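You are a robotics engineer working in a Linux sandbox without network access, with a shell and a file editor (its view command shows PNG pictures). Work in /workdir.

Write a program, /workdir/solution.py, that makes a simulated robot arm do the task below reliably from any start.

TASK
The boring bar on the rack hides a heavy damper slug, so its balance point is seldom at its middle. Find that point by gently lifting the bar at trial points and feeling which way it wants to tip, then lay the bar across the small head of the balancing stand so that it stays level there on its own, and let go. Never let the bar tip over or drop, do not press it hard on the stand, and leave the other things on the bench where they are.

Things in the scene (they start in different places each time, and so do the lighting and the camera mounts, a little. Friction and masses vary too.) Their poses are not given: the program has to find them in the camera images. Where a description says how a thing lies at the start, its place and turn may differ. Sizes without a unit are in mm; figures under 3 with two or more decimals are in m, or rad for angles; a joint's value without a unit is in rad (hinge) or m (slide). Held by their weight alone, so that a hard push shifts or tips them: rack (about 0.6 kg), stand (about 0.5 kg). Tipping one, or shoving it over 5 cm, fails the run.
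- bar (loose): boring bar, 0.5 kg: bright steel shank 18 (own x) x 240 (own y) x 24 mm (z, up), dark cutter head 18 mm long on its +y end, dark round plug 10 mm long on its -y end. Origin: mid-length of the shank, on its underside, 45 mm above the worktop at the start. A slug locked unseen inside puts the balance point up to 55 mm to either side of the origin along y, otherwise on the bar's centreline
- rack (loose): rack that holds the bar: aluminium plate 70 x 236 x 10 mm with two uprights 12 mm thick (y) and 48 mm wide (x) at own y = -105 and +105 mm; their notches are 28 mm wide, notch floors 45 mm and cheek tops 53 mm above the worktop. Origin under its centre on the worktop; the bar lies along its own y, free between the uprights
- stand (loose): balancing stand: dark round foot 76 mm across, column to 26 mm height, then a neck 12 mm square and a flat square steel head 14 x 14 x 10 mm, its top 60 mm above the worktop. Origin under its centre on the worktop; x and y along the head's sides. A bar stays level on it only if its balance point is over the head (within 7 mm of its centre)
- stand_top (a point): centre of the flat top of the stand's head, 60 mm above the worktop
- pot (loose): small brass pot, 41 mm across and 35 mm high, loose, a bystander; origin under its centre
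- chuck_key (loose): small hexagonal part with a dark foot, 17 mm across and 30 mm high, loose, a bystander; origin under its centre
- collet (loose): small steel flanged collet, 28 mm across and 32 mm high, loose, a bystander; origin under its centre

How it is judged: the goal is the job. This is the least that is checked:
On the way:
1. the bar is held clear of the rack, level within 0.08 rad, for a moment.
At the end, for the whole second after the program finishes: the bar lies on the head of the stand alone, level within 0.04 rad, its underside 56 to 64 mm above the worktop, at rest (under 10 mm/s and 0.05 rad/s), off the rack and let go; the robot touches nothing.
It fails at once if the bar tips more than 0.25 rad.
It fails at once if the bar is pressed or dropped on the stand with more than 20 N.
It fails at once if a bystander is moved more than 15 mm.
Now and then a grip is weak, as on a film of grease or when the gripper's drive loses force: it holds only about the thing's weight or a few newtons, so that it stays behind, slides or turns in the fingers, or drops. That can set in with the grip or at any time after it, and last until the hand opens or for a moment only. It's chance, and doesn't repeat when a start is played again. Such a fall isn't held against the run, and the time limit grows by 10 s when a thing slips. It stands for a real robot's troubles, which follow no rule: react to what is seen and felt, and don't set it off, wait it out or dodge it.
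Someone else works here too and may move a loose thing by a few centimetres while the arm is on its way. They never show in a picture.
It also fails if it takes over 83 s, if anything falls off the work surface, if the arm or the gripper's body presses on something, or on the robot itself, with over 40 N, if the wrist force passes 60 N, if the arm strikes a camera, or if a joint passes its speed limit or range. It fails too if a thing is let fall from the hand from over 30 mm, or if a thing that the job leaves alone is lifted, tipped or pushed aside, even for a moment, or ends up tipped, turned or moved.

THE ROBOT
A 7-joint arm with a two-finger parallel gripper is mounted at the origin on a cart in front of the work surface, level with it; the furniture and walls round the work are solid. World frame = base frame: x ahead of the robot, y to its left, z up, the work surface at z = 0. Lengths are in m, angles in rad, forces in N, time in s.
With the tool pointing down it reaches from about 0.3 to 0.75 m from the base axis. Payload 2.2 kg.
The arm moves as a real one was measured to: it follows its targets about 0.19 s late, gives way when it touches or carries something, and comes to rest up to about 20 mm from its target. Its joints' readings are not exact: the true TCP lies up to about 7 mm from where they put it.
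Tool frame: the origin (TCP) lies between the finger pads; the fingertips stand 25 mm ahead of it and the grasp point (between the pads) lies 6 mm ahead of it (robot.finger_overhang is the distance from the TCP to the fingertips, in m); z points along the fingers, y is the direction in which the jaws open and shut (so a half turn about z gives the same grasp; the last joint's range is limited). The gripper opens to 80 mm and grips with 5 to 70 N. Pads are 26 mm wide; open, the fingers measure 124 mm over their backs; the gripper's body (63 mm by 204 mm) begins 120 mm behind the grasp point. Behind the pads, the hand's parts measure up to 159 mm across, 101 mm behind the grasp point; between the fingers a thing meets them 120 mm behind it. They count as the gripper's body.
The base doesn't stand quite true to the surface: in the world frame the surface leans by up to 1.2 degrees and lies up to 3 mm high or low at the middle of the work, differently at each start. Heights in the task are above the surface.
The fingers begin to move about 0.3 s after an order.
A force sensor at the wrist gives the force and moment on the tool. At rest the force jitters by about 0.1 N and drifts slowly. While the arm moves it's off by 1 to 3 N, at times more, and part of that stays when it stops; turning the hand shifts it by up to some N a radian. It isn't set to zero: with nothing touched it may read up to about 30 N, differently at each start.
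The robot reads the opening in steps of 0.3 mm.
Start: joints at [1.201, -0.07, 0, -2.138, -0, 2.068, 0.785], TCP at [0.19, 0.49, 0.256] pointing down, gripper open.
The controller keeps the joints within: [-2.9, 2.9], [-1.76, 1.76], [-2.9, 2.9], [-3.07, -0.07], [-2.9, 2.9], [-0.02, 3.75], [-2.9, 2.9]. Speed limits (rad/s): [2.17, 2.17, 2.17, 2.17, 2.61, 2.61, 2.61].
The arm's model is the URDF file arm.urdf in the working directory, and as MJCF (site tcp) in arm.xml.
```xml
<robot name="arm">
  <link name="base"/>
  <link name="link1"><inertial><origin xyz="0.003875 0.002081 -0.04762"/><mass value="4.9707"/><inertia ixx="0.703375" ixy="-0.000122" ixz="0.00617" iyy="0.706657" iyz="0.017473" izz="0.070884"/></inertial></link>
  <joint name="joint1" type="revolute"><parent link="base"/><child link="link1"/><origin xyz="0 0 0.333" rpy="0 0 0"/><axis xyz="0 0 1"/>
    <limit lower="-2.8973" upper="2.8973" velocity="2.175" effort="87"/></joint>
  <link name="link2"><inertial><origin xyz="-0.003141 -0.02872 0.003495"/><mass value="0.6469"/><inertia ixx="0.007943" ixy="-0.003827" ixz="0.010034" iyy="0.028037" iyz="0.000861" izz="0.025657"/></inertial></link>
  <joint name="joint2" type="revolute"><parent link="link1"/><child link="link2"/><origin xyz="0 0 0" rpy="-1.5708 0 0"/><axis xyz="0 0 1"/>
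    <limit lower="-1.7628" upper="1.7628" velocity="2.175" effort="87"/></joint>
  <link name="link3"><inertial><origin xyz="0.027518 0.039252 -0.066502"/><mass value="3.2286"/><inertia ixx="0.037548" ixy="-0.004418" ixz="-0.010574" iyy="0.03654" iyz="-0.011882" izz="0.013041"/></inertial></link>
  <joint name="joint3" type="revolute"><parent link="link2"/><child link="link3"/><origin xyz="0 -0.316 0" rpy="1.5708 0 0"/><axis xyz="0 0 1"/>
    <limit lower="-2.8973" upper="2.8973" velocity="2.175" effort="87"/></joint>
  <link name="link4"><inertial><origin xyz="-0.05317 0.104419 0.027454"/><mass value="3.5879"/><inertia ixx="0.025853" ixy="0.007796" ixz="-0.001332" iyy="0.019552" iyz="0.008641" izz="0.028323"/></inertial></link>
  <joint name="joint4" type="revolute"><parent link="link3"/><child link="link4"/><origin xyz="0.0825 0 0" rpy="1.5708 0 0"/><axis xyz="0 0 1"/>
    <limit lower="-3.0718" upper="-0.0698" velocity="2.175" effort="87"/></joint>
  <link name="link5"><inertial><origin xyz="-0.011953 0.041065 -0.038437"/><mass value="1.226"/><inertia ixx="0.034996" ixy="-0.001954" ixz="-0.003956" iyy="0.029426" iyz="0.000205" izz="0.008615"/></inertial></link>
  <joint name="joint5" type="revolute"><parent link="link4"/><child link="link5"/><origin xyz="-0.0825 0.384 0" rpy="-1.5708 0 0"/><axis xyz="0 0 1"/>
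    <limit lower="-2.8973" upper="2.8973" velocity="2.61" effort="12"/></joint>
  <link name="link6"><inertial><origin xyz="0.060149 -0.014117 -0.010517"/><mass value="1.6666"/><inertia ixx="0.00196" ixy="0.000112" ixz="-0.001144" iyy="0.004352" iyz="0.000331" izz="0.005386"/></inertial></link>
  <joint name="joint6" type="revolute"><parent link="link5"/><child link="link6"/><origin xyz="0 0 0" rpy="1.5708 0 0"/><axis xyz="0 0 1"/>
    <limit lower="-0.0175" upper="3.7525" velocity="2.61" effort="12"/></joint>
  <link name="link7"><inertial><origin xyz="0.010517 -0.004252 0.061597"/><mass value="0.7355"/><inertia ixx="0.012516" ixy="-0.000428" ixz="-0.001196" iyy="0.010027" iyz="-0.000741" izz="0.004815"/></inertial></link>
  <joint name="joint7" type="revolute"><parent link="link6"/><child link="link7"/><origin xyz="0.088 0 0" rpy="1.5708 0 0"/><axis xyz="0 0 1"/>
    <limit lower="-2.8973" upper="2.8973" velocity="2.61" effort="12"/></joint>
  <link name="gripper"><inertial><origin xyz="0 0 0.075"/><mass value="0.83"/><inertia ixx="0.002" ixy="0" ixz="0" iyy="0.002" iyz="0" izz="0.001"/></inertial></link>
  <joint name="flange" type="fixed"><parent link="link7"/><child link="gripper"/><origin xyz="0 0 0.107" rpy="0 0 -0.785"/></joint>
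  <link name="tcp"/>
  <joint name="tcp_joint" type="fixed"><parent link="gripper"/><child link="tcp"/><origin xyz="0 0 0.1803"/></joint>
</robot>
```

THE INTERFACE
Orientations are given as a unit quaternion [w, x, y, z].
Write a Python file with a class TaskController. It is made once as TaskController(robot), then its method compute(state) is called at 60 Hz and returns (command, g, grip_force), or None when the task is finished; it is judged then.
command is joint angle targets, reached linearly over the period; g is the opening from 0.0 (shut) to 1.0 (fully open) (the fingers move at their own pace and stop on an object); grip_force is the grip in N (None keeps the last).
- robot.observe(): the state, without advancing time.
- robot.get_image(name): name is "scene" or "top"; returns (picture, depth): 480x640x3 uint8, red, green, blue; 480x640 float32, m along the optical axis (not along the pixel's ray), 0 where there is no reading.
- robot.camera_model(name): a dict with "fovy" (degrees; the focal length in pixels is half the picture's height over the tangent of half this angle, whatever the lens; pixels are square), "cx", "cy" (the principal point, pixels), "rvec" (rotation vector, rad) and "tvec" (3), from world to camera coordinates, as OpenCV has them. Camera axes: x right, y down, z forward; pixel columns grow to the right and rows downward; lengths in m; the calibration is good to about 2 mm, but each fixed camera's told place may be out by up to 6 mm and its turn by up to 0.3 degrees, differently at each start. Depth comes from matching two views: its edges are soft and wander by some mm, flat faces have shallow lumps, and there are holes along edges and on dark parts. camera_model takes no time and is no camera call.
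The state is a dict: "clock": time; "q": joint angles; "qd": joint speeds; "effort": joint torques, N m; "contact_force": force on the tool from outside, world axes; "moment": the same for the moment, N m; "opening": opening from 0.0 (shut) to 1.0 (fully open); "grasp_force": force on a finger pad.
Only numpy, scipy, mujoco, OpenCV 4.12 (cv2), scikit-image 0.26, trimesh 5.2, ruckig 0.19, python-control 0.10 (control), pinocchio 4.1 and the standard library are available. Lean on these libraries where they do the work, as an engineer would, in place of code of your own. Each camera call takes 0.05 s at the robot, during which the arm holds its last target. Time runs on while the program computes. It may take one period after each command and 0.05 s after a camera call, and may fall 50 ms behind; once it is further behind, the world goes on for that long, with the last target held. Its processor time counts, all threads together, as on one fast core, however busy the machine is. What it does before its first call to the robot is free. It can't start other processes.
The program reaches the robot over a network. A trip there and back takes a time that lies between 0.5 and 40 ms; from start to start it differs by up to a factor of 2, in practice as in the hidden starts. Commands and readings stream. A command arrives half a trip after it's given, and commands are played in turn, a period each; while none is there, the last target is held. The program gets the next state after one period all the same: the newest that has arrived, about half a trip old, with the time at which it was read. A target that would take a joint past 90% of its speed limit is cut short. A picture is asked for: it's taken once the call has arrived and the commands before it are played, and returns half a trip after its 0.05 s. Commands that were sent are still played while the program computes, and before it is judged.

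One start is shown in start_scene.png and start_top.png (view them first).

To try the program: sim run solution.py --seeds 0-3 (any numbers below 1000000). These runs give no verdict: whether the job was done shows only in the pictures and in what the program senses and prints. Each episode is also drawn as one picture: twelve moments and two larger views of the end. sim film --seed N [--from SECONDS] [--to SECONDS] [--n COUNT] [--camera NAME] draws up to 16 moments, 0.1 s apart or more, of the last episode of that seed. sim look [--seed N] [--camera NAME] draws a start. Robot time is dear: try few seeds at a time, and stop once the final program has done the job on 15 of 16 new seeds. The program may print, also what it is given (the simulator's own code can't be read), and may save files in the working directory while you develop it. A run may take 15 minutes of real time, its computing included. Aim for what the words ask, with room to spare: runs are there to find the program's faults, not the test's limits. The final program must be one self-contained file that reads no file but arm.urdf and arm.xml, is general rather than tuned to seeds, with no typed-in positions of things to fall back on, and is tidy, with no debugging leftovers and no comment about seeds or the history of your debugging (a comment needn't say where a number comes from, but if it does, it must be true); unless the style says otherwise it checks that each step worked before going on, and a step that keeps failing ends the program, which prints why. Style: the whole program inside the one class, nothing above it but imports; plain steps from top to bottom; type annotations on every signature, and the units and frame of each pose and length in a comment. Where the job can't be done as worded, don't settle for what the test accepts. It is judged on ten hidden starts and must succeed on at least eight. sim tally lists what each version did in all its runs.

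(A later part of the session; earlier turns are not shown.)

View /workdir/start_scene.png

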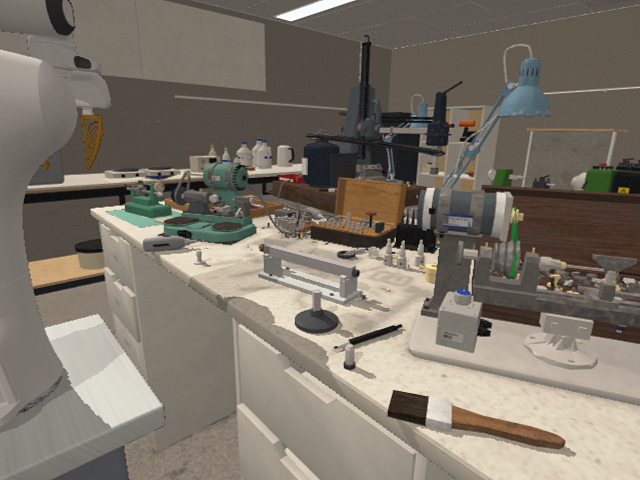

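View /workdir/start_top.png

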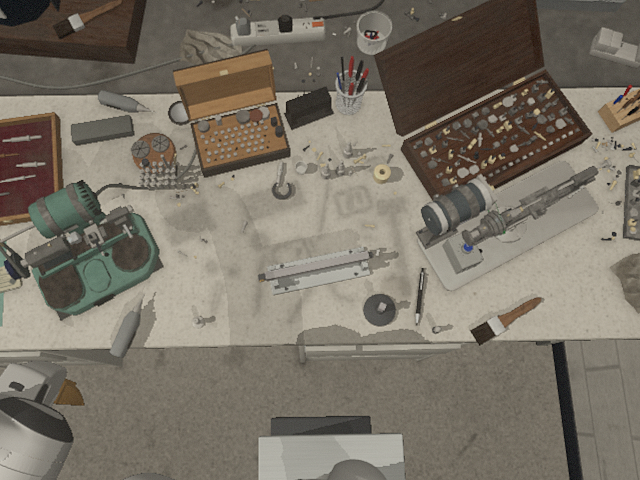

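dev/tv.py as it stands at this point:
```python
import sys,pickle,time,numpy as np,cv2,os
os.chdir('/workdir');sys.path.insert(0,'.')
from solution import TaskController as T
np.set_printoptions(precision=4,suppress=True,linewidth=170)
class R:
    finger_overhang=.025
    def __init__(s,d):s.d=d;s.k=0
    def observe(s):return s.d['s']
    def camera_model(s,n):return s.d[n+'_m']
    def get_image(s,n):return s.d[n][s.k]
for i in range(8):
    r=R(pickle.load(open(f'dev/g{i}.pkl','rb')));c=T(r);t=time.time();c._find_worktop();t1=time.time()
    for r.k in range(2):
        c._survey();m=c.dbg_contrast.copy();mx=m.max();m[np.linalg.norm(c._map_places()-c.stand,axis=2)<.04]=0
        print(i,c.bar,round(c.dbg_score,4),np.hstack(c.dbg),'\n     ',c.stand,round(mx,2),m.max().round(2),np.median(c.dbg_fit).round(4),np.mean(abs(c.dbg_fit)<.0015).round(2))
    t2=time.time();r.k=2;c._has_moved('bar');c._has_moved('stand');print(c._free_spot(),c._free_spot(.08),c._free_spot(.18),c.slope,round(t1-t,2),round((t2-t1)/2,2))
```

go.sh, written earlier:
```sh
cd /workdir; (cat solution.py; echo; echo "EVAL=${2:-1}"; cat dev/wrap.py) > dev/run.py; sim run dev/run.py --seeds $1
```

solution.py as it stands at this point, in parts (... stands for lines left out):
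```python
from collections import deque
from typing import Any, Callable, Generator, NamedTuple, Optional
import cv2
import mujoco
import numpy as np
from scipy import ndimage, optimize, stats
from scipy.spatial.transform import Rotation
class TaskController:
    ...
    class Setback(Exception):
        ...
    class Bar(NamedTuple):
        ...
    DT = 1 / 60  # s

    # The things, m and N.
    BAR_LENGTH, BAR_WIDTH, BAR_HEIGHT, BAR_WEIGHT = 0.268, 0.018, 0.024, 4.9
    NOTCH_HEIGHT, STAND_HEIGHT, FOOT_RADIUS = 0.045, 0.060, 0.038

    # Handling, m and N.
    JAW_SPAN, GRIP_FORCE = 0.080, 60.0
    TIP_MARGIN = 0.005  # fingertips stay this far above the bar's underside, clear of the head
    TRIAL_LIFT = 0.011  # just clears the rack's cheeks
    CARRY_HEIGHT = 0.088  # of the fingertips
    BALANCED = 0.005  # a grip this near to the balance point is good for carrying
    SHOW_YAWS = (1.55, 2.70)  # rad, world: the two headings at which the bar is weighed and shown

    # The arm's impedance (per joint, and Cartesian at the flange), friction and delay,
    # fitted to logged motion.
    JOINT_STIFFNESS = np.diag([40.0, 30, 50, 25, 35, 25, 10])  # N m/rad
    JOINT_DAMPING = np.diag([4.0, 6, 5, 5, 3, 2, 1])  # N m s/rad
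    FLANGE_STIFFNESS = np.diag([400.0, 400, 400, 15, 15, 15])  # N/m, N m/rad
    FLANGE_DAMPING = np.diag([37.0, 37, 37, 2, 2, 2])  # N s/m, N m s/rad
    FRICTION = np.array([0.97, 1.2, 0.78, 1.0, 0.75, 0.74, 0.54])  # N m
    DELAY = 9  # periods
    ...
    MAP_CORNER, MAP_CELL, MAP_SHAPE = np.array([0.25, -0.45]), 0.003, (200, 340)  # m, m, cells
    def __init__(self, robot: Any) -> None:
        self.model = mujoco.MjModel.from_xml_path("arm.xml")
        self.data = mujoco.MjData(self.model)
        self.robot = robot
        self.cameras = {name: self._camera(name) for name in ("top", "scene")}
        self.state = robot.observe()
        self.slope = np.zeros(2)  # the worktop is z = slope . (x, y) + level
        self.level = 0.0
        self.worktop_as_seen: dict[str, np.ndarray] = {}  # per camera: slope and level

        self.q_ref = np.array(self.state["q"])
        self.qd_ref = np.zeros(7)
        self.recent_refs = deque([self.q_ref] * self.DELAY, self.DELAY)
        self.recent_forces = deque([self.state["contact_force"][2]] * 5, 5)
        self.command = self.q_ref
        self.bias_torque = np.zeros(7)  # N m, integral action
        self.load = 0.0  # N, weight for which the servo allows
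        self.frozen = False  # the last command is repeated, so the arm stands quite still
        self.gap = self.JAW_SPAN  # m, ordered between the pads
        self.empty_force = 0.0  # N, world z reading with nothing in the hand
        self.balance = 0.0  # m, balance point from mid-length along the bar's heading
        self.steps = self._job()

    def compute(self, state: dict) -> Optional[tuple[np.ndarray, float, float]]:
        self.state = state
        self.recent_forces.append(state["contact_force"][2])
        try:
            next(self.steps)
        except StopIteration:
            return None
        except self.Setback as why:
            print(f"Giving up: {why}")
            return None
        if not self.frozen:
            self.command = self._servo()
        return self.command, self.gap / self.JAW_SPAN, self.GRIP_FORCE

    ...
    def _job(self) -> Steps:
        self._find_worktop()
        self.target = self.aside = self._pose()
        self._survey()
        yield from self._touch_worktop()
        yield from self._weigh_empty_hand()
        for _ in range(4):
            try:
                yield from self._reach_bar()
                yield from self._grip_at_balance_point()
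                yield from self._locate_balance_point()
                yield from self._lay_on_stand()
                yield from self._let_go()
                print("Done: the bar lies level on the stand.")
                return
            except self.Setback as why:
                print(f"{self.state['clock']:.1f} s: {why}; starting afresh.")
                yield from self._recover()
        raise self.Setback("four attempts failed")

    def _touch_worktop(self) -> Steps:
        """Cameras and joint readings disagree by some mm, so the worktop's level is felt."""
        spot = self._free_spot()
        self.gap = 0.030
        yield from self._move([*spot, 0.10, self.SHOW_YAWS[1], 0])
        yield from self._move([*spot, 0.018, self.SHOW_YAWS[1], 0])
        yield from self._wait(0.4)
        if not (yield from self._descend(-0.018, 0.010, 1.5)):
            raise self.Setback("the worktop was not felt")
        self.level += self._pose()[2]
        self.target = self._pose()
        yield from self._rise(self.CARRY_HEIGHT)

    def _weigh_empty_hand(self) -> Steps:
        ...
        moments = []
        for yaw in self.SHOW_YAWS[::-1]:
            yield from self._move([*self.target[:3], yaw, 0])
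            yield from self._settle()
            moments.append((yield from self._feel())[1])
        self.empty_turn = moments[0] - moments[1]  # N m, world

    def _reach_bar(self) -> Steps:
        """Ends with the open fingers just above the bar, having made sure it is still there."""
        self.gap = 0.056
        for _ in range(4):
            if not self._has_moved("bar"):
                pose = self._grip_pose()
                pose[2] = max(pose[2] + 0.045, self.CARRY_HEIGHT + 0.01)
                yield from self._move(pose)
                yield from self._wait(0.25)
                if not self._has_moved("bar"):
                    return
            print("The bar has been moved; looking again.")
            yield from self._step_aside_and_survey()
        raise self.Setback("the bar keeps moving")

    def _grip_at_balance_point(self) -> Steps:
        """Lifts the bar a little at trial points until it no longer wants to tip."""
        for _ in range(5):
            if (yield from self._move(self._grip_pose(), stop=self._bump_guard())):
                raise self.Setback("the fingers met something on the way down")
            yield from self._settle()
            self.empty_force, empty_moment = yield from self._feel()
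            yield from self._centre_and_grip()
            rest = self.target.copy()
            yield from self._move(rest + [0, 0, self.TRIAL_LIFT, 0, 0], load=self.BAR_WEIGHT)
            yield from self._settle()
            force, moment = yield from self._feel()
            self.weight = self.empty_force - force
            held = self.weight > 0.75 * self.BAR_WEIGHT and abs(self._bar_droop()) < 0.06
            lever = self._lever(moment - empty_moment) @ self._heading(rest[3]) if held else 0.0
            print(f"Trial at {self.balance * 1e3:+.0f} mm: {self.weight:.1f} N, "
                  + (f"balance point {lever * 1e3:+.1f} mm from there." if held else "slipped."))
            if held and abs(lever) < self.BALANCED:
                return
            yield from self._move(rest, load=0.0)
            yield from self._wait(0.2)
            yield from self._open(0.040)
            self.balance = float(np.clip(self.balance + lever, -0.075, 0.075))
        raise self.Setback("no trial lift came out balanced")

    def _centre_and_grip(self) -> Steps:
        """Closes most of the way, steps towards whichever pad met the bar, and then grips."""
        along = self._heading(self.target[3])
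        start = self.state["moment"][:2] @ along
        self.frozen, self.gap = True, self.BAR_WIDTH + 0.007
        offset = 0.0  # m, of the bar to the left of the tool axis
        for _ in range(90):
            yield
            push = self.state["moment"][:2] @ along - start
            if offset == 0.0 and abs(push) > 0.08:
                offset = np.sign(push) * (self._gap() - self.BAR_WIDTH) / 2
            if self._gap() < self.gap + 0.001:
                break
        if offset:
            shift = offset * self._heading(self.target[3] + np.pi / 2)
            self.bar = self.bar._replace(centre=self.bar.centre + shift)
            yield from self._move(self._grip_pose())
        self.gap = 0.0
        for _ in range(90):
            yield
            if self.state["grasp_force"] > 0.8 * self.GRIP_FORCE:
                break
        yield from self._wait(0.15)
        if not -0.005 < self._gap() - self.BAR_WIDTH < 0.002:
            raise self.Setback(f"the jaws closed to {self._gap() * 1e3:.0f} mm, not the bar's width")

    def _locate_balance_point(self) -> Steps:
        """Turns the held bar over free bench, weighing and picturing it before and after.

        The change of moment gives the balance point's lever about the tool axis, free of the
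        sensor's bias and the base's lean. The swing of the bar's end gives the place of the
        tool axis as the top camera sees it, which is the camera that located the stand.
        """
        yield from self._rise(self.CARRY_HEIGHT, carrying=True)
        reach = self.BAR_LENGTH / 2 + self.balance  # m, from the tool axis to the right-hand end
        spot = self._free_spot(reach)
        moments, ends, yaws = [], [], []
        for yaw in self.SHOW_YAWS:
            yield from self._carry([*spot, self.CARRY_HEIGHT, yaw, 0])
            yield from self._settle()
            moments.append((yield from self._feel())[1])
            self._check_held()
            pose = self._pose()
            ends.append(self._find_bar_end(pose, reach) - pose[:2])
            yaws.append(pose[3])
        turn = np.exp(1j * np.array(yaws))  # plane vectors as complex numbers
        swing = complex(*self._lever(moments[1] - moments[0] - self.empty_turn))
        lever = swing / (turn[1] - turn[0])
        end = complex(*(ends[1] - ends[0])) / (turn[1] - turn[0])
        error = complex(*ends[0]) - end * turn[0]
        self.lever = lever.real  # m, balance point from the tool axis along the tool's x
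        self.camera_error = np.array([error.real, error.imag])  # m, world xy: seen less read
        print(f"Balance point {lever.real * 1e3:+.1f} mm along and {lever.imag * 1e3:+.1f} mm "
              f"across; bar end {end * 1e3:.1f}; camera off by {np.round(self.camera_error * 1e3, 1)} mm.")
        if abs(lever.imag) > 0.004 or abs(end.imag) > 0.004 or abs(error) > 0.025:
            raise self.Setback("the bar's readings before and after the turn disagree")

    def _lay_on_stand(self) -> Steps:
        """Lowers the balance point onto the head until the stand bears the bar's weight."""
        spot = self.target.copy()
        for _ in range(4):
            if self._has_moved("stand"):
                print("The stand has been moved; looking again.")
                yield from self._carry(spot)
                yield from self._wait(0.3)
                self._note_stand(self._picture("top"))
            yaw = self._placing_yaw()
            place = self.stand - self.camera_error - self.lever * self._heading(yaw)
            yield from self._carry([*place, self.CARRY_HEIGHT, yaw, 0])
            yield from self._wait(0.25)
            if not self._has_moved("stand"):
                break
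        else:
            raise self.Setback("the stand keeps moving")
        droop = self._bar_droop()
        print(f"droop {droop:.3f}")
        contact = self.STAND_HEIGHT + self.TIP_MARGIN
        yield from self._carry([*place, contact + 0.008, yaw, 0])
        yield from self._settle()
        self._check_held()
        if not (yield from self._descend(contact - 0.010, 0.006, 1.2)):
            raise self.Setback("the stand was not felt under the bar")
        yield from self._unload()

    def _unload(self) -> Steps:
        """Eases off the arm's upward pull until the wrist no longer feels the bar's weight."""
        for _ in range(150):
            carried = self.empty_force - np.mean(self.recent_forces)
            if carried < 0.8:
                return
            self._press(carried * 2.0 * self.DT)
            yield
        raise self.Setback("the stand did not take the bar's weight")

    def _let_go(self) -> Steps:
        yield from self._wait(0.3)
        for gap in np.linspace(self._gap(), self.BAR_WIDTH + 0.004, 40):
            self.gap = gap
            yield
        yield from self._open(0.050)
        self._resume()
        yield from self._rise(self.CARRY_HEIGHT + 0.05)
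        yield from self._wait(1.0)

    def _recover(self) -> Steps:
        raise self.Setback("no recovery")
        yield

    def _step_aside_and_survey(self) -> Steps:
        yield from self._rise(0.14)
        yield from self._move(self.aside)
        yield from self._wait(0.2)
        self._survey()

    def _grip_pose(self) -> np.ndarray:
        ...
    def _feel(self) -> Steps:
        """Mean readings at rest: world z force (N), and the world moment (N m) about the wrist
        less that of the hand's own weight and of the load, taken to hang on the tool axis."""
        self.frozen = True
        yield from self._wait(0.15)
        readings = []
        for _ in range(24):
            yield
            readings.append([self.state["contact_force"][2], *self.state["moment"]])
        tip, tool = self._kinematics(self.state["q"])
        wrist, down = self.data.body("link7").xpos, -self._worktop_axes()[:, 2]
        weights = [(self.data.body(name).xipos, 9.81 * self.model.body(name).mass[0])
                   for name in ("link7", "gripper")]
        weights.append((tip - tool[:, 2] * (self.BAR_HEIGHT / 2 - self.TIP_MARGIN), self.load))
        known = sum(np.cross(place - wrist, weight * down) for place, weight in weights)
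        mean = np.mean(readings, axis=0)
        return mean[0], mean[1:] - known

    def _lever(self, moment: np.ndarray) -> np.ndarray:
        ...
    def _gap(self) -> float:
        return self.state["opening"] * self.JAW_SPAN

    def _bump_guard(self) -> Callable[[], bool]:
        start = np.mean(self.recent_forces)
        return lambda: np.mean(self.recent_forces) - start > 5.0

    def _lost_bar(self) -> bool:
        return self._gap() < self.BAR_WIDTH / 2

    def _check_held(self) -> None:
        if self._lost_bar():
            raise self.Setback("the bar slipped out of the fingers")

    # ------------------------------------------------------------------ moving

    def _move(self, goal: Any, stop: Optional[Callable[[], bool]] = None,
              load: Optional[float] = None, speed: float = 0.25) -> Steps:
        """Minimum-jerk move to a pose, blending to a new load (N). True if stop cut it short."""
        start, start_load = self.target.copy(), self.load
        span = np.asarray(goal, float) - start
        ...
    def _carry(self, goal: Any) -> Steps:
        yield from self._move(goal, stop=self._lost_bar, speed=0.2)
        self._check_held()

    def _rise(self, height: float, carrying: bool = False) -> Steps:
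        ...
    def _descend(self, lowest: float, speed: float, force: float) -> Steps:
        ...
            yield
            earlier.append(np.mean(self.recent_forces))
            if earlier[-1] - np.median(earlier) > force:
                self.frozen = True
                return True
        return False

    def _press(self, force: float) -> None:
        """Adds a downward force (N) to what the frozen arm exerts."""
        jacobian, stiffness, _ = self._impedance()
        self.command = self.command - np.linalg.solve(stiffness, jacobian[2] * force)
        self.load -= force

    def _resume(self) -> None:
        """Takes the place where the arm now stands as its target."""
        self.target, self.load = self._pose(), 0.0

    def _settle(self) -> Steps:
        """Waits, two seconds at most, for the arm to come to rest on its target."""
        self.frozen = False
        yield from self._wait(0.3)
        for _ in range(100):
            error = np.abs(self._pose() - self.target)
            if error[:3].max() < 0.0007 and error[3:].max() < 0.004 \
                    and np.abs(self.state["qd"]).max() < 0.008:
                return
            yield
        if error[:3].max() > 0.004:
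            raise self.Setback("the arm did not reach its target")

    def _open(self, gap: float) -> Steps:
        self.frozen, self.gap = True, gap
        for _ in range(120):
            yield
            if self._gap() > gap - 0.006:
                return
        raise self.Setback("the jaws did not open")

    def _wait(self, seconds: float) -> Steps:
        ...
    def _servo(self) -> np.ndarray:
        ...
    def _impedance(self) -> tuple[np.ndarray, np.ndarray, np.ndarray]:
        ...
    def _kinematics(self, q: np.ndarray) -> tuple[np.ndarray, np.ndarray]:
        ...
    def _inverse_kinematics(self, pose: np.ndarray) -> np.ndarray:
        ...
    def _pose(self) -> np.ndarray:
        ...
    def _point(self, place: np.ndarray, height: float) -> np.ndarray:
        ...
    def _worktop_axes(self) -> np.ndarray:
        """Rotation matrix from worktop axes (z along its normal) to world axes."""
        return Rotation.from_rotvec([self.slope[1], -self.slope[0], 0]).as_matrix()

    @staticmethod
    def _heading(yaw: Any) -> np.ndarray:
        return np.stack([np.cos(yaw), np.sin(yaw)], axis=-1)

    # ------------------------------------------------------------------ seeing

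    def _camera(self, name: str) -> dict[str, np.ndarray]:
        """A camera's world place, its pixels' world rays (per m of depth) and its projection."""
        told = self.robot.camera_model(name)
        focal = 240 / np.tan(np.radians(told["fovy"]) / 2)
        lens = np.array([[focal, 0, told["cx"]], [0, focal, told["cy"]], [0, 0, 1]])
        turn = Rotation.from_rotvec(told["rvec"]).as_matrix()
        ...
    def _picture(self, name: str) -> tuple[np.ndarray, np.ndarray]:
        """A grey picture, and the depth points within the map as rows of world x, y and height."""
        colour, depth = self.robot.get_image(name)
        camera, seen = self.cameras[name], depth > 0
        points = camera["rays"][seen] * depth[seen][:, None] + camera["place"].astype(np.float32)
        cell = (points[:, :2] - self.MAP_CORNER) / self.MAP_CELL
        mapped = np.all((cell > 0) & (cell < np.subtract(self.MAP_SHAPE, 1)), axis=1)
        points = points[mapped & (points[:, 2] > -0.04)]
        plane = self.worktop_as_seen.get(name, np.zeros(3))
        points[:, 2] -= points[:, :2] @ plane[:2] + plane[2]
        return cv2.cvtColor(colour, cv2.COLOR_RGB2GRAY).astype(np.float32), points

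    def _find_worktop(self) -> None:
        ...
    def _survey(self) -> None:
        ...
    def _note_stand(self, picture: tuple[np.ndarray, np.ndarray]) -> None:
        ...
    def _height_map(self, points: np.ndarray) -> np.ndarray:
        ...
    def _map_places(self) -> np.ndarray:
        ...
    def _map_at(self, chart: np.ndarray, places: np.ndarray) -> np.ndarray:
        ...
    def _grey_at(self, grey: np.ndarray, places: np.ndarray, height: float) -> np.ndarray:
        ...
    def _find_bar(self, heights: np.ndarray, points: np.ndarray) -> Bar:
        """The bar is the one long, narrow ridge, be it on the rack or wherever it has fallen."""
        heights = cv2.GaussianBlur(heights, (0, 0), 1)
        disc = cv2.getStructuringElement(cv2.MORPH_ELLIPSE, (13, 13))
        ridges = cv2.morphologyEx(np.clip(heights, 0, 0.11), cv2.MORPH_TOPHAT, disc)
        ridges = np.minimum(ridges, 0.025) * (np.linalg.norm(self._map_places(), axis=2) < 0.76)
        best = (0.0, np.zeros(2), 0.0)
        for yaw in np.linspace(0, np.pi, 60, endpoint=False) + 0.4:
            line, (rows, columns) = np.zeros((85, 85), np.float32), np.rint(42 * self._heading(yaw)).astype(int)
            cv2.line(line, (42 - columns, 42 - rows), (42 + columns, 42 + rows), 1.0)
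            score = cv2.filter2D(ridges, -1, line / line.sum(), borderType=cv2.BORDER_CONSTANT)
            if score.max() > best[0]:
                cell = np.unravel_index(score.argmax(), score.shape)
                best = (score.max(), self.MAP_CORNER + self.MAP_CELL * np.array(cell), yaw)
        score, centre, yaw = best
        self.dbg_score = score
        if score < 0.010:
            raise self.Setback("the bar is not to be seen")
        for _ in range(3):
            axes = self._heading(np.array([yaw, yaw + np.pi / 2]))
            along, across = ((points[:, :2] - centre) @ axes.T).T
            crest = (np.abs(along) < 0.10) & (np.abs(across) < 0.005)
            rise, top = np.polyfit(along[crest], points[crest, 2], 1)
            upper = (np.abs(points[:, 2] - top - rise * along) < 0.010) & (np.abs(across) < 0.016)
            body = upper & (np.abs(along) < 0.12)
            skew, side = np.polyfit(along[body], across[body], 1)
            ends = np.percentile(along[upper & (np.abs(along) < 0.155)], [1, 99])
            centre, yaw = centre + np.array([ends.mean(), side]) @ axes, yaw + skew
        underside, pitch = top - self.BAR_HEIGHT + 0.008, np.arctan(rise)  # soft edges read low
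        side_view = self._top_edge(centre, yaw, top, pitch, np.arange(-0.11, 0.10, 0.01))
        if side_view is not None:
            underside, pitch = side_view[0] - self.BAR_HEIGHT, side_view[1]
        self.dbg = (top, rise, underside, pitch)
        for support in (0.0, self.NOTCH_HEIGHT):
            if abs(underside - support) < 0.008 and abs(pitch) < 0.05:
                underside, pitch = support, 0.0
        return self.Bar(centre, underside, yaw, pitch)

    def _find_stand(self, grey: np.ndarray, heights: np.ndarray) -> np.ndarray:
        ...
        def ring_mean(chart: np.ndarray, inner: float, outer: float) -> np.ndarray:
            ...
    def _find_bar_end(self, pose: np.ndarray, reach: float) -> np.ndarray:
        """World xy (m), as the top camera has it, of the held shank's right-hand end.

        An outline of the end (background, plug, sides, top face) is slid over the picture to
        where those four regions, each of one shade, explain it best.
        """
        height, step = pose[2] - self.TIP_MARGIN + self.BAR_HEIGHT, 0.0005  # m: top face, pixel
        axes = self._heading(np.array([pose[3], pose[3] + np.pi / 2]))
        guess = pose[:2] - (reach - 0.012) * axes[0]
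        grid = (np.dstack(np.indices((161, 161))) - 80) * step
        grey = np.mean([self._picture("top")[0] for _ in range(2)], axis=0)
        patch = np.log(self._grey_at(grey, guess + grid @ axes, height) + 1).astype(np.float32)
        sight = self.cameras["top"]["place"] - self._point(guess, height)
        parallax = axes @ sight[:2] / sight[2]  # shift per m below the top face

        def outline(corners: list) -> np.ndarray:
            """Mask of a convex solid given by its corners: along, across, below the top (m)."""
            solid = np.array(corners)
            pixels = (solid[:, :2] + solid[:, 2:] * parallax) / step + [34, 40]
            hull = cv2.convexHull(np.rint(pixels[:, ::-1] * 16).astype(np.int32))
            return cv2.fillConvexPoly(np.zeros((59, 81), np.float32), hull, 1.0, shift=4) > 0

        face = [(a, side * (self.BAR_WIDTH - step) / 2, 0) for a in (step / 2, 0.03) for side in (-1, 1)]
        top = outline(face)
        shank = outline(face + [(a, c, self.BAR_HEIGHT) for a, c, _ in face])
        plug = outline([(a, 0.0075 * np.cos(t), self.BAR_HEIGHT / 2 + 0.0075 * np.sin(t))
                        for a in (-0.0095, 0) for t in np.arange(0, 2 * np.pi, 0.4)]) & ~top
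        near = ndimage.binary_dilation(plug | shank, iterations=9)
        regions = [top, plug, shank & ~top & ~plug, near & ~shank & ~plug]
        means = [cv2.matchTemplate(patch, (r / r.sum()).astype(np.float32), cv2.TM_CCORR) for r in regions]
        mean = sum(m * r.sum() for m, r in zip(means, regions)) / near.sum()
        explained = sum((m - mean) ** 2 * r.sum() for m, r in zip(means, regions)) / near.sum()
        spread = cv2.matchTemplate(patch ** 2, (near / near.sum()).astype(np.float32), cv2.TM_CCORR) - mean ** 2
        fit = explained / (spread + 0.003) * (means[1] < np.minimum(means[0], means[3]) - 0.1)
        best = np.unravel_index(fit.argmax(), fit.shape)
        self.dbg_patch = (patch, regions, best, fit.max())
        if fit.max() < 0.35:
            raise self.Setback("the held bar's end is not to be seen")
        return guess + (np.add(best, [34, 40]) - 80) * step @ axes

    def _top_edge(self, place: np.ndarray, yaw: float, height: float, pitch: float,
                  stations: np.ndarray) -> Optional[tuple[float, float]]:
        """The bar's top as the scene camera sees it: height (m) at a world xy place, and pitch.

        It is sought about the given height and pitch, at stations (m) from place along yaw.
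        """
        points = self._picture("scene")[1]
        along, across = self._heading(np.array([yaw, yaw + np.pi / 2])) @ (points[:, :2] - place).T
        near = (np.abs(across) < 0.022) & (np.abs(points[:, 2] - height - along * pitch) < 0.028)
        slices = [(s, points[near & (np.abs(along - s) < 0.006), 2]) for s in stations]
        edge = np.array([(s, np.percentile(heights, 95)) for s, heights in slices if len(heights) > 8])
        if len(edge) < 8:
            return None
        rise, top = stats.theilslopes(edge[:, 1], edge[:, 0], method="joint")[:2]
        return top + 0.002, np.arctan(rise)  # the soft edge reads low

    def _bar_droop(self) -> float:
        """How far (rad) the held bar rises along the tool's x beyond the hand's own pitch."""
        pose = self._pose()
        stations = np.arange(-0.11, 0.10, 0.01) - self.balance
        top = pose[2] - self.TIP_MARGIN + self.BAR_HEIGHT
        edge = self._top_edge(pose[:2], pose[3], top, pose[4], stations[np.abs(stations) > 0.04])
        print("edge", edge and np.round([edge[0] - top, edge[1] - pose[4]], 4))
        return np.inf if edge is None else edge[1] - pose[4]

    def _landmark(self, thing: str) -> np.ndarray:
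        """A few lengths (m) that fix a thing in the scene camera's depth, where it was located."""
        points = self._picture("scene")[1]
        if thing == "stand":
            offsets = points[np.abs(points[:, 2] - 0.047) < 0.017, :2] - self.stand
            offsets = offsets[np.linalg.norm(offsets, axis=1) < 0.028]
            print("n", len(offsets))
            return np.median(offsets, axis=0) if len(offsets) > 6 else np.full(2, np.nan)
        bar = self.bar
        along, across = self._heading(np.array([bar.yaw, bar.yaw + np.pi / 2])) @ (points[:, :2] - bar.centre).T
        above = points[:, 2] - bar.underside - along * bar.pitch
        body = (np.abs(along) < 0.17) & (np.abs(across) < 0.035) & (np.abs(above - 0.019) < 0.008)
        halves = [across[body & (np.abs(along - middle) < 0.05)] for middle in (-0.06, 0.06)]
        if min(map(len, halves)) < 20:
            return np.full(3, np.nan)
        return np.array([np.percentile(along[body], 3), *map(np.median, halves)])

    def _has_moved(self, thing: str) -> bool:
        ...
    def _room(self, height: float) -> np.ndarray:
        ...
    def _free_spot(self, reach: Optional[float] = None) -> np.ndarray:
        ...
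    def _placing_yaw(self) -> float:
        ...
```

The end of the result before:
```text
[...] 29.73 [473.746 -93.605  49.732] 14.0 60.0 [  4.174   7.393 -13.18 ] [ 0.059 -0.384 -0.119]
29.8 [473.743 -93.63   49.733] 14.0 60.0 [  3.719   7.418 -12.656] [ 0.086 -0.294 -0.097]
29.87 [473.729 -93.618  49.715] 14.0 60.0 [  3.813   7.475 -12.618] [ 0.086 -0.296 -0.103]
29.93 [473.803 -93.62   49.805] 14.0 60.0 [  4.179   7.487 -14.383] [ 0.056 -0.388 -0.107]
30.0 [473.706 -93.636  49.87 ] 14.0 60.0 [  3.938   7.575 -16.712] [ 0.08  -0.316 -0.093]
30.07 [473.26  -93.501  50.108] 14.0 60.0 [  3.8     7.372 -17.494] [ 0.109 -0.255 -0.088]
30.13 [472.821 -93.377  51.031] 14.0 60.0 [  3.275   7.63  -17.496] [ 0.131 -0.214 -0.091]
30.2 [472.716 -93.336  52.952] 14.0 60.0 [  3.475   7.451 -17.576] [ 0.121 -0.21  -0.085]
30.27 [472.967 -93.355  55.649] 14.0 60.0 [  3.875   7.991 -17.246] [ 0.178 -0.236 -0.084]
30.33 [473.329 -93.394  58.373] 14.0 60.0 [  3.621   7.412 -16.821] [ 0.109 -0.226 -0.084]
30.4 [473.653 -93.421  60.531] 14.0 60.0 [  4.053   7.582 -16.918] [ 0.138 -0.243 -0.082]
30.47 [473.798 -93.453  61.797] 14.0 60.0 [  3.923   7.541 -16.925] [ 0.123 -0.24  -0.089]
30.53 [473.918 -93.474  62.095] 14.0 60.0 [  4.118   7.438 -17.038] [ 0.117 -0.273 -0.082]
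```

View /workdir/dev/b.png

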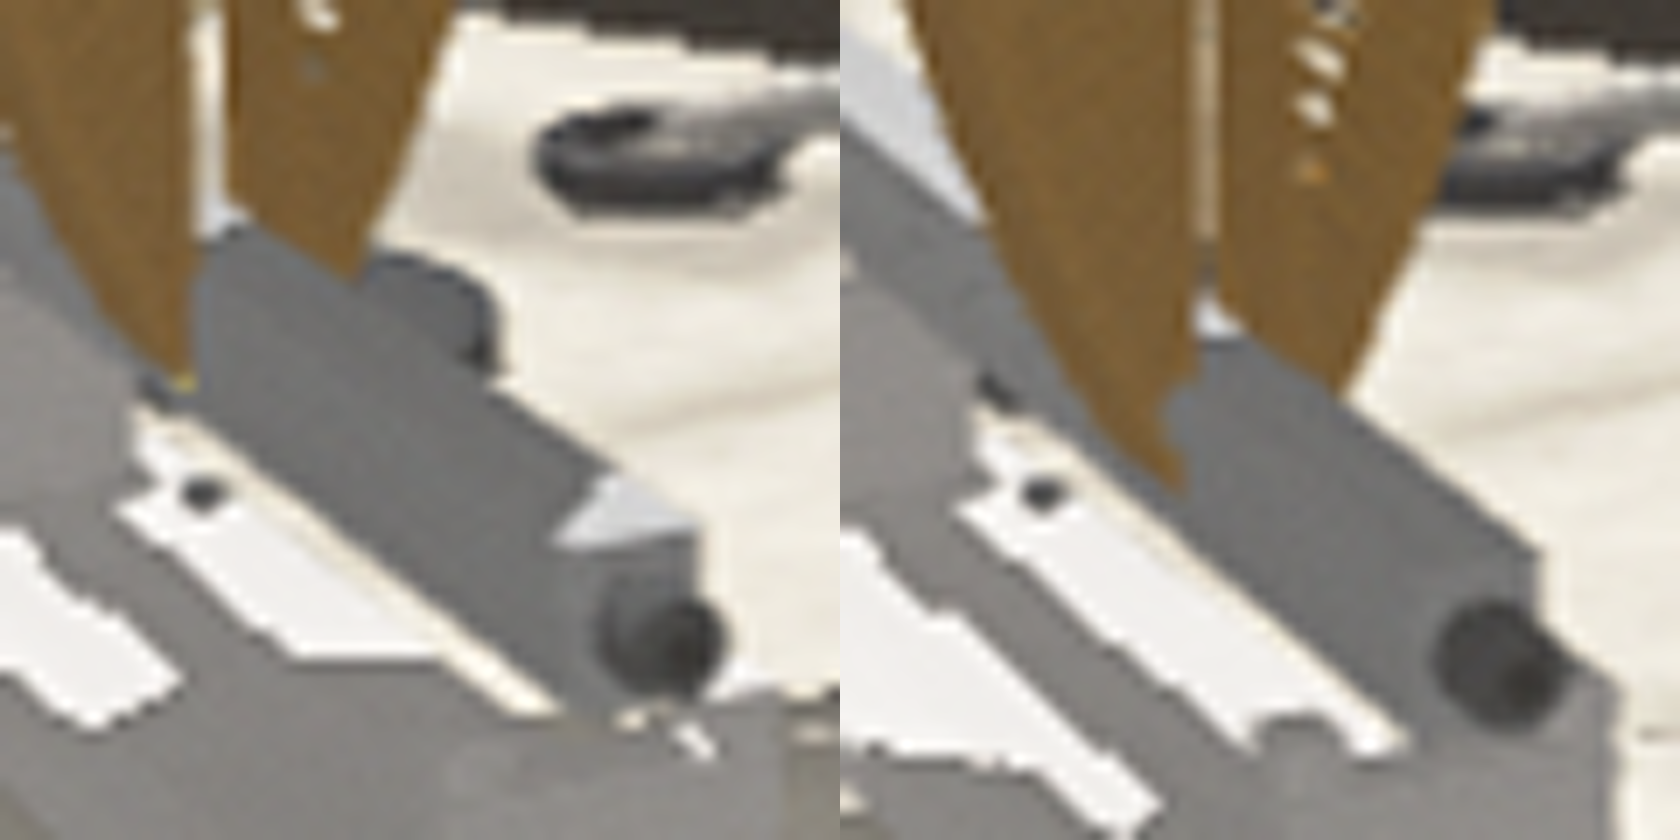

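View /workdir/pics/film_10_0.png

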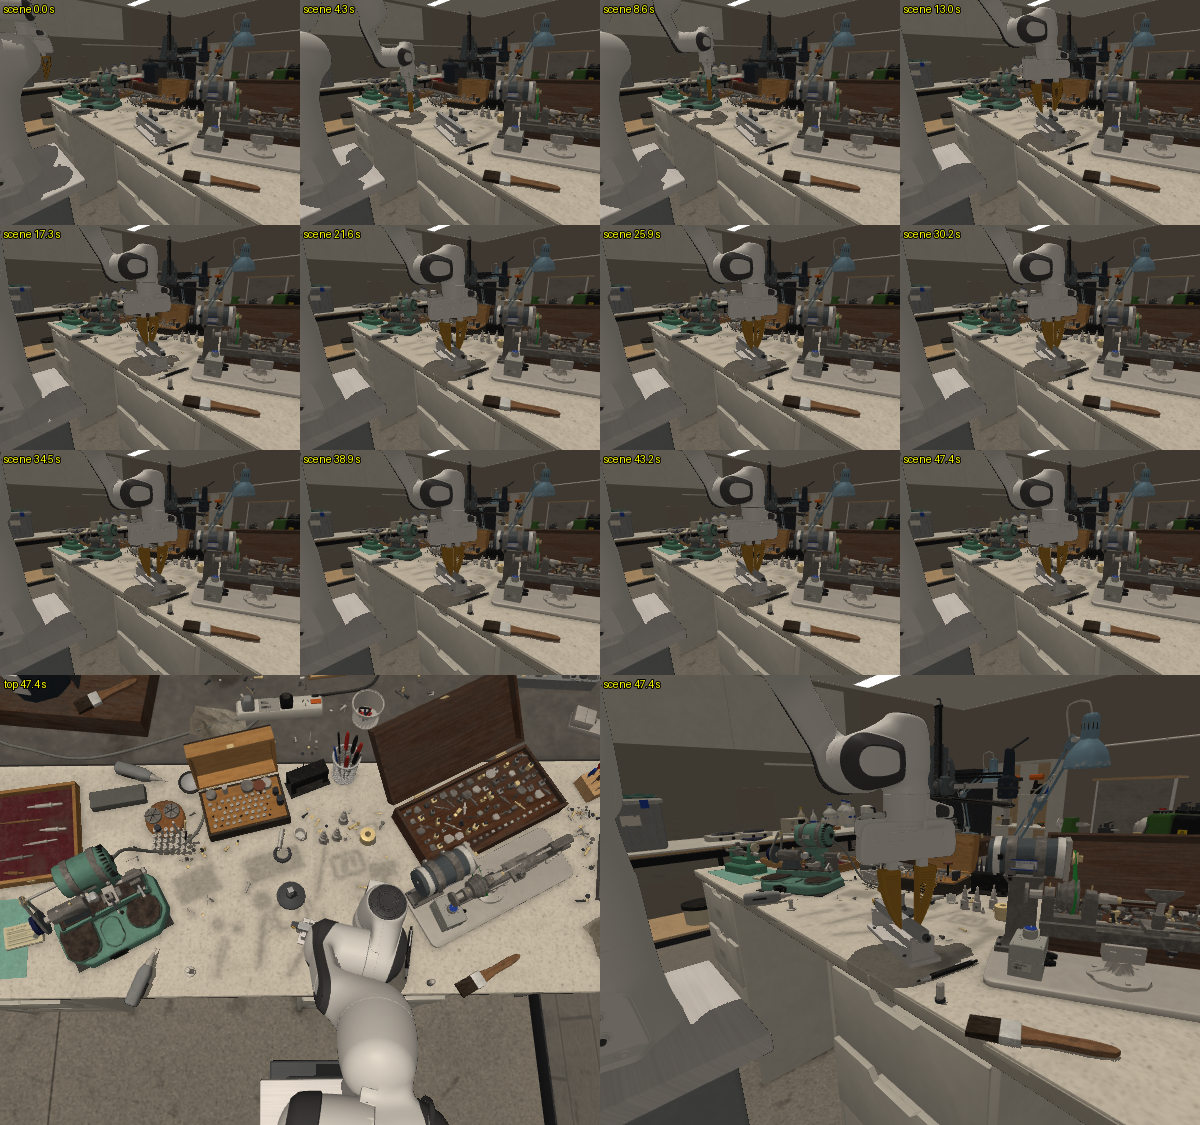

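```bash
cd /workdir; cat > dev/ed.py <<'E'
s=open('/workdir/solution.py').read()
def between(a,b,new):
    global s
    i=s.index(a);j=s.index(b,i) if b else len(s);s=s[:i]+new+s[j:]
def rep(a,b):
    global s
    assert s.count(a)==1,(s.count(a),a);s=s.replace(a,b)
def save():open('/workdir/solution.py','w').write(s)
E
python - <<'E'
exec(open('dev/ed.py').read())
rep("0.080, 60.0","0.080, 50.0")
between('        for _ in range(4):\n            try:','    def _touch_worktop','''        for attempt in range(5):
            try:
                if attempt:
                    yield from self._recover()
                if not self._holding():
                    yield from self._reach_bar()
                    yield from self._grip_at_balance_point()
                yield from self._locate_balance_point()
                yield from self._bring_over_stand()
                yield from self._lay_on_stand()
                yield from self._let_go()
                print("Done: the bar lies level on the stand.")
                return
            except self.Setback as why:
                print(f"Setback at {self.state['clock']:.1f} s: {why}.")
        raise self.Setback("five attempts failed")

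''')
between('    def _reach_bar','    def _centre_and_grip','''    def _reach_bar(self) -> Steps:
        """Ends with the open fingers just above the bar, having made sure it is still there."""
        self.gap = 0.056
        for _ in range(4):
            if not self._has_moved("bar"):
                pose = self._grip_pose()
                pose[2] = max(pose[2] + 0.045, self.CARRY_HEIGHT + 0.01)
                yield from self._move(pose)
                yield from self._wait(0.2)
                if not self._has_moved("bar"):
                    return
            print("The bar has been moved; looking again.")
            yield from self._step_aside_and_survey()
        raise self.Setback("the bar keeps moving")

    def _grip_at_balance_point(self) -> Steps:
        """Lifts the bar a little at trial points until it no longer wants to tip."""
        for _ in range(5):
            if (yield from self._move(self._grip_pose(), stop=self._bump_guard())):
                raise self.Setback("the fingers met something on the way down")
            yield from self._settle()
            self.empty_force, empty_moment = yield from self._feel()
            yield from self._centre_and_grip()
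            rest = self.target.copy()
            lift = self.TRIAL_LIFT + self.BAR_LENGTH / 2 * abs(rest[4])
            yield from self._move([*rest[:2], rest[2] + lift, *rest[3:]], load=self.BAR_WEIGHT)
            yield from self._wait(0.5)
            force, moment = yield from self._feel()
            weight = self.empty_force - force
            if weight > 0.75 * self.BAR_WEIGHT and self._holding() and not self._grip_weakened():
                self.weight = weight
                lever = self._lever(moment - empty_moment) @ self._heading(rest[3])
                print(f"Trial lift at {self.balance * 1e3:+.0f} mm: {weight:.1f} N, "
                      f"balance point {lever * 1e3:+.1f} mm from there.")
                if abs(lever) < self.BALANCED:
                    return
                self.balance = float(np.clip(self.balance + lever, -0.075, 0.075))
            else:
                print(f"Trial lift at {self.balance * 1e3:+.0f} mm: the grip gave way.")
            if (yield from self._descend(rest[2] - 0.003, 0.012, 1.5)):
                yield from self._unload()
            yield from self._open(0.040)
        raise self.Setback("no trial lift came out balanced")

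''')
between('        yield from self._wait(0.15)\n        if not -0.005','    def _locate_balance_point','''        yield from self._wait(0.15)
        self.first_gap = self._gap()
        if not self.BAR_WIDTH - 0.006 < self.first_gap < self.BAR_HEIGHT:
            yield from self._open(0.056)
            raise self.Setback(f"the jaws closed to {self.first_gap * 1e3:.0f} mm, not on the bar")

''')
rep('''        self.lever = lever.real  # m, balance point from the tool axis along the tool's x
''','''        self.lever = np.array([lever.real, lever.imag])  # m, along and across the bar
''')
rep("        spot = self._free_spot(reach)\n","        spot = self._free_spot(reach)\n        self.spots_used.append(spot)\n")
between('    def _lay_on_stand','    def _step_aside_and_survey','''    def _bring_over_stand(self) -> Steps:
        """Ends with the balance point above the head, having made sure the stand is still there."""
        spot = self.target.copy()
        for _ in range(4):
            if self._has_moved("stand"):
                print("The stand has been moved; looking again.")
                yield from self._look_for_stand(spot)
            yaw = self._placing_yaw()
            place = self.stand - self.camera_error - self.lever @ self._axes(yaw)
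            yield from self._carry([*place, self.CARRY_HEIGHT, yaw, 0])
            yield from self._wait(0.2)
            if not self._has_moved("stand"):
                return
        raise self.Setback("the stand keeps moving")

    def _look_for_stand(self, spot: np.ndarray) -> Steps:
        """Shows the top camera the stand, from the free spot's pose or else from its other side."""
        bearing = max(np.arctan2(self.stand[1], self.stand[0]) - 0.5, -0.1)
        for lookout in (spot, [*0.45 * self._heading(bearing), *spot[2:]]):
            yield from self._carry(lookout)
            yield from self._wait(0.2)
            try:
                self._note_stand(self._picture("top"))
                return
            except self.Setback as why:
                print(f"From here {why}.")
        raise self.Setback("the stand was not found again")

    def _lay_on_stand(self) -> Steps:
        """Lowers the bar, level, until the stand bears its weight."""
        sunk, droop = self._bar_in_fingers()
        place, yaw = self.target[:2], self.target[3]
        contact = self.STAND_HEIGHT + self.TIP_MARGIN + sunk  # m, fingertips' height on contact
        if abs(droop) > 0.04:
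            print(f"The bar has turned {droop:+.2f} rad in the fingers; levelling it.")
            place = place - (self.BAR_HEIGHT / 2 - self.TIP_MARGIN) * droop * self._heading(yaw)
            yield from self._carry([*place, self.target[2], yaw, -droop])
        if (yield from self._move([*place, contact + 0.008, *self.target[3:]], stop=self._bump_guard())):
            raise self.Setback("the bar met something above the stand")
        yield from self._settle()
        self._check_held()
        self.empty_force = np.mean(self.recent_forces) + self.weight
        if not (yield from self._descend(contact - 0.009, 0.006, 1.2)):
            raise self.Setback("the stand was not felt under the bar")
        yield from self._unload()
        yield from self._wait(0.2)
        self._check_held()
        print(f"Contact {(self._pose()[2] - contact) * 1e3:+.1f}", np.round((self._pose() - self.target) * 1e3, 1))
        if self._has_moved("stand"):
            raise self.Setback("the stand is no longer under the bar")

    def _let_go(self) -> Steps:
        """Opens slowly, withdraws upwards and looks at how the bar lies."""
        for gap in np.linspace(self._gap(), self._gap() + 0.008, 40):
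            self.gap = gap
            yield
        yield from self._open(0.056)
        yield from self._rise(self.CARRY_HEIGHT + 0.06)
        yield from self._wait(1.5)
        top = self.STAND_HEIGHT + self.BAR_HEIGHT
        edge = self._top_edge(self.stand, self.target[3], top, 0.0, self._stations())
        print("final", edge)
        if edge is None or abs(edge[0] - top) > 0.012 or abs(edge[1]) > 0.07:
            raise self.Setback("the bar is not lying level on the stand")

    def _recover(self) -> Steps:
        """Gets clear; if the bar is no longer in hand, looks where everything lies now."""
        self.target = self._pose()
        if self._holding():
            self.load = self.BAR_WEIGHT
            yield from self._rise(self.CARRY_HEIGHT, carrying=True)
        else:
            yield from self._open(0.056)
            yield from self._step_aside_and_survey()

''')
between('    def _lost_bar','    # ------------------------------------------------------------------ moving','''    def _holding(self) -> bool:
        return self.gap == 0.0 and self._gap() > self.BAR_WIDTH / 3

    def _grip_weakened(self) -> bool:
        """The pads press less than ordered, or have closed further as the bar slid to the tips."""
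        return self.state["grasp_force"] < 0.8 * self.GRIP_FORCE or self._gap() < self.first_gap - 0.002

    def _check_held(self) -> None:
        if not self._holding():
            raise self.Setback("the bar slipped out of the fingers")

''')
rep("stop=self._lost_bar,","stop=lambda: not self._holding(),")
between('    def _press','    def _settle','''    def _unload(self) -> Steps:
        """Eases off the frozen arm's upward pull until the wrist no longer carries the bar."""
        jacobian, stiffness, _ = self._impedance()
        for _ in range(180):
            carried = self.empty_force - np.mean(self.recent_forces)
            if carried < 0.8:
                return
            self.command = self.command - np.linalg.solve(stiffness, jacobian[2] * carried * 2.5 * self.DT)
            yield
        raise self.Setback("nothing took the bar's weight")

''')
rep('''            if self._gap() > gap - 0.006:
                return
''','''            if self._gap() > gap - 0.006:
                self.target, self.load = self._pose(), 0.0
                return
''')
rep('''    def _open(self, gap: float) -> Steps:
''','''    def _open(self, gap: float) -> Steps:
        """Opens to gap (m) with the arm still, and takes where it then stands as its target."""
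''')
rep('''        if not self.frozen:
            self.command = self._servo()
''','''        if self.frozen:
            self.q_ref, self.qd_ref = self._inverse_kinematics(self.target), np.zeros(7)
            self.recent_refs.append(self.q_ref)
        else:
            self.command = self._servo()
''')
rep('''                self.target, self.load = self._pose(), 0.0
                return
''','''                self.target, self.load = self._pose(), 0.0
                yield
                return
''')
rep('''        self.target = self._pose()
        yield from self._rise(self.CARRY_HEIGHT)
''','''        self.target = self._pose()
        yield
        yield from self._rise(self.CARRY_HEIGHT)
''')
rep('''        self.target = self._pose()
        if self._holding():
            self.load = self.BAR_WEIGHT
''','''        self.frozen, self.target = True, self._pose()
        yield from self._wait(0.2)
        if self._holding():
''')
rep("        self.steps = self._job()","        self.spots_used: list[np.ndarray] = []  # m, world xy at which the bar was shown\n        self.steps = self._job()")
rep('''    # ------------------------------------------------------------------ seeing
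''','''    def _axes(self, yaw: float) -> np.ndarray:
        """Rows: the world xy directions along a heading and across it, to the left."""
        return self._heading(np.array([yaw, yaw + np.pi / 2]))

    # ------------------------------------------------------------------ seeing
''')
s=s.replace("self._heading(np.array([pose[3], pose[3] + np.pi / 2]))","self._axes(pose[3])").replace("self._heading(np.array([bar.yaw, bar.yaw + np.pi / 2]))","self._axes(bar.yaw)").replace("= self._heading(np.array([yaw, yaw + np.pi / 2]))","= self._axes(yaw)")
rep("(points[:, 2] > -0.04)]","(points[:, 2] > -0.04) & (points[:, 2] < 0.25)]")
rep("endpoint=False) + 0.4","endpoint=False) + 0.2")
between('    def _bar_droop','    def _landmark','''    def _stations(self) -> np.ndarray:
        """Places (m) along the bar from its balance point, leaving out those near the fingers."""
        stations = np.arange(-0.11, 0.11, 0.01) - self.balance
        return stations[np.abs(stations) > 0.035]

    def _bar_in_fingers(self) -> tuple[float, float]:
        """How far the held bar has sunk (m) and turned (rad, rising along the tool's x)."""
        pose = self._pose()
        top = pose[2] - self.TIP_MARGIN + self.BAR_HEIGHT
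        edge = self._top_edge(pose[:2], pose[3], top, pose[4], self._stations())
        if edge is None:
            raise self.Setback("the held bar is not to be seen")
        print("edge", np.round([top - edge[0], edge[1] - pose[4]], 4))
        return max(top - edge[0], 0.0), edge[1] - pose[4]

''')
between('    def _room',None,'''    def _room(self, height: float, places: np.ndarray) -> np.ndarray:
        """Distance (m) from world xy places to the nearest thing taller than height (m)."""
        clear = cv2.GaussianBlur(self.bench_heights, (0, 0), 1) < height
        return self._map_at(ndimage.distance_transform_edt(clear), places) * self.MAP_CELL

    def _bar_lines(self, places: np.ndarray, yaws: np.ndarray) -> np.ndarray:
        """World xy points along the bar with its balance point at places: [place, yaw, point]."""
        along = np.linspace(-0.5, 0.5, 15) * self.BAR_LENGTH - self.balance
        return places[:, None, None] + along[:, None] * self._heading(yaws)[:, None]

    def _free_spot(self, reach: Optional[float] = None) -> np.ndarray:
        """World xy (m) over bare bench, on a bearing where the top camera sees under the wrist.

        With reach (m, from the tool axis to the bar's right-hand end), the held bar should also
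        have nothing under it, and that end a light background, at both showing headings.
        """
        places = self._map_places()[::4, ::4].reshape(-1, 2)
        off_bearing = np.abs(np.arctan2(places[:, 1], places[:, 0]) - self.SHOW_BEARING)
        usable = (off_bearing < 0.09) & (np.abs(np.linalg.norm(places, axis=1) - 0.57) < 0.06)
        places, score = places[usable], -2 * off_bearing[usable]
        score += np.minimum(self._room(0.009, places) / 0.06, 1)
        if reach is not None:
            lines = self._bar_lines(places, np.array(self.SHOW_YAWS))
            score += 4 * np.minimum(self._room(self.CARRY_HEIGHT - 0.025, lines).min(axis=2) / 0.03, 1).sum(axis=1)
            score += 0.3 * np.minimum(self._room(0.012, lines).min(axis=2) / 0.02, 1).sum(axis=1)
            darkest = ndimage.minimum_filter(cv2.blur(self.bench_grey, (2, 2)), 15)
            light = np.median(self._grey_at(self.bench_grey, places, 0))
            score += 2 * np.minimum(self._grey_at(darkest, lines[:, :, 0], self.CARRY_HEIGHT) / light, 0.8).sum(axis=1)
            for used in self.spots_used:
                score -= 0.5 * (np.linalg.norm(places - used, axis=1) < 0.03)
        return places[score.argmax()]

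    def _placing_yaw(self) -> float:
        """A world heading at which the bar on the stand has room, best side-on to the scene camera."""
        sight = self.stand - self.cameras["scene"]["place"][:2]
        turns = np.linspace(-0.7, 0.6, 27)
        yaws = np.arctan2(sight[1], sight[0]) + np.pi / 2 + turns
        lines = self._bar_lines(self.stand[None], yaws)[0]
        lines = lines[:, np.linalg.norm(lines[0] - self.stand, axis=1) > 0.05]
        tall, low = (self._room(height, lines).min(axis=1) for height in (0.075, 0.028))
        return yaws[np.argmax(3 * np.minimum(tall, 0.05) + np.minimum(low, 0.02) - 0.02 * np.abs(turns))]
''')
rep("\n    # The arm's impedance","    SHOW_BEARING = 0.58  # rad, world: arm bearing that leaves its right side open to the top camera\n\n    # The arm's impedance")
save()
E
python dev/tv.py | grep '^\['; bash dev/go.sh 0
```

```text
[0.502 0.33 ] [0.454 0.27 ] [0.454 0.27 ] [-0.0012  0.0124] 0.05 0.3
[0.43  0.282] [0.43  0.282] [0.43  0.282] [-0.0076  0.0012] 0.04 0.29
[0.502 0.33 ] [0.49  0.306] [0.49  0.306] [0.0086 0.0171] 0.04 0.28
[0.502 0.33 ] [0.454 0.258] [0.454 0.258] [0.0233 0.0026] 0.05 0.28
[0.43  0.282] [0.466 0.306] [0.466 0.306] [-0.0107 -0.0033] 0.04 0.28
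[0.43  0.282] [0.466 0.306] [0.466 0.306] [-0.0007  0.0168] 0.04 0.27
[0.43  0.282] [0.466 0.306] [0.466 0.306] [-0.0093  0.0004] 0.04 0.27
[0.43  0.282] [0.478 0.282] [0.478 0.282] [0.0149 0.0156] 0.04 0.27
seed 0: ran (45.68 s, 0.28 s of it while the program computed)
  peaks (forces smoothed over 0.04 s; joint_speed as a share of its limit): {'wrist_N': 5.62, 'joint_speed': 0.83}
  printed:
    n 24
    bar [ 0.4 -0.6  0.9]
    bar [ 1.  -0.7 -0.4]
    Trial lift at +0 mm: 5.1 N, balance point -51.9 mm from there.
    Trial lift at -52 mm: 5.0 N, balance point -0.8 mm from there.
    Balance point -9.6 mm along and -0.9 mm across; bar end -78.3+1.3j; camera off by [ 1.3 -0.3] mm.
    n 32
    stand [-0.3  1.7]
    n 31
    stand [ 0.  -1.1]
    edge [ 0.0007 -0.03  ]
    Contact -0.0 [ 0.4 -0.2  1.   0.2 -1.6]
    n 76
    stand [-4.6 -4. ]
    final (np.float64(0.07815231114792805), np.float64(0.0081904884474521))
    Done: the bar lies level on the stand.
    finished at 41.2333
    log 670517
seed 0 drawn, picture: /workdir/pics/film_11_0.png
1 run
```

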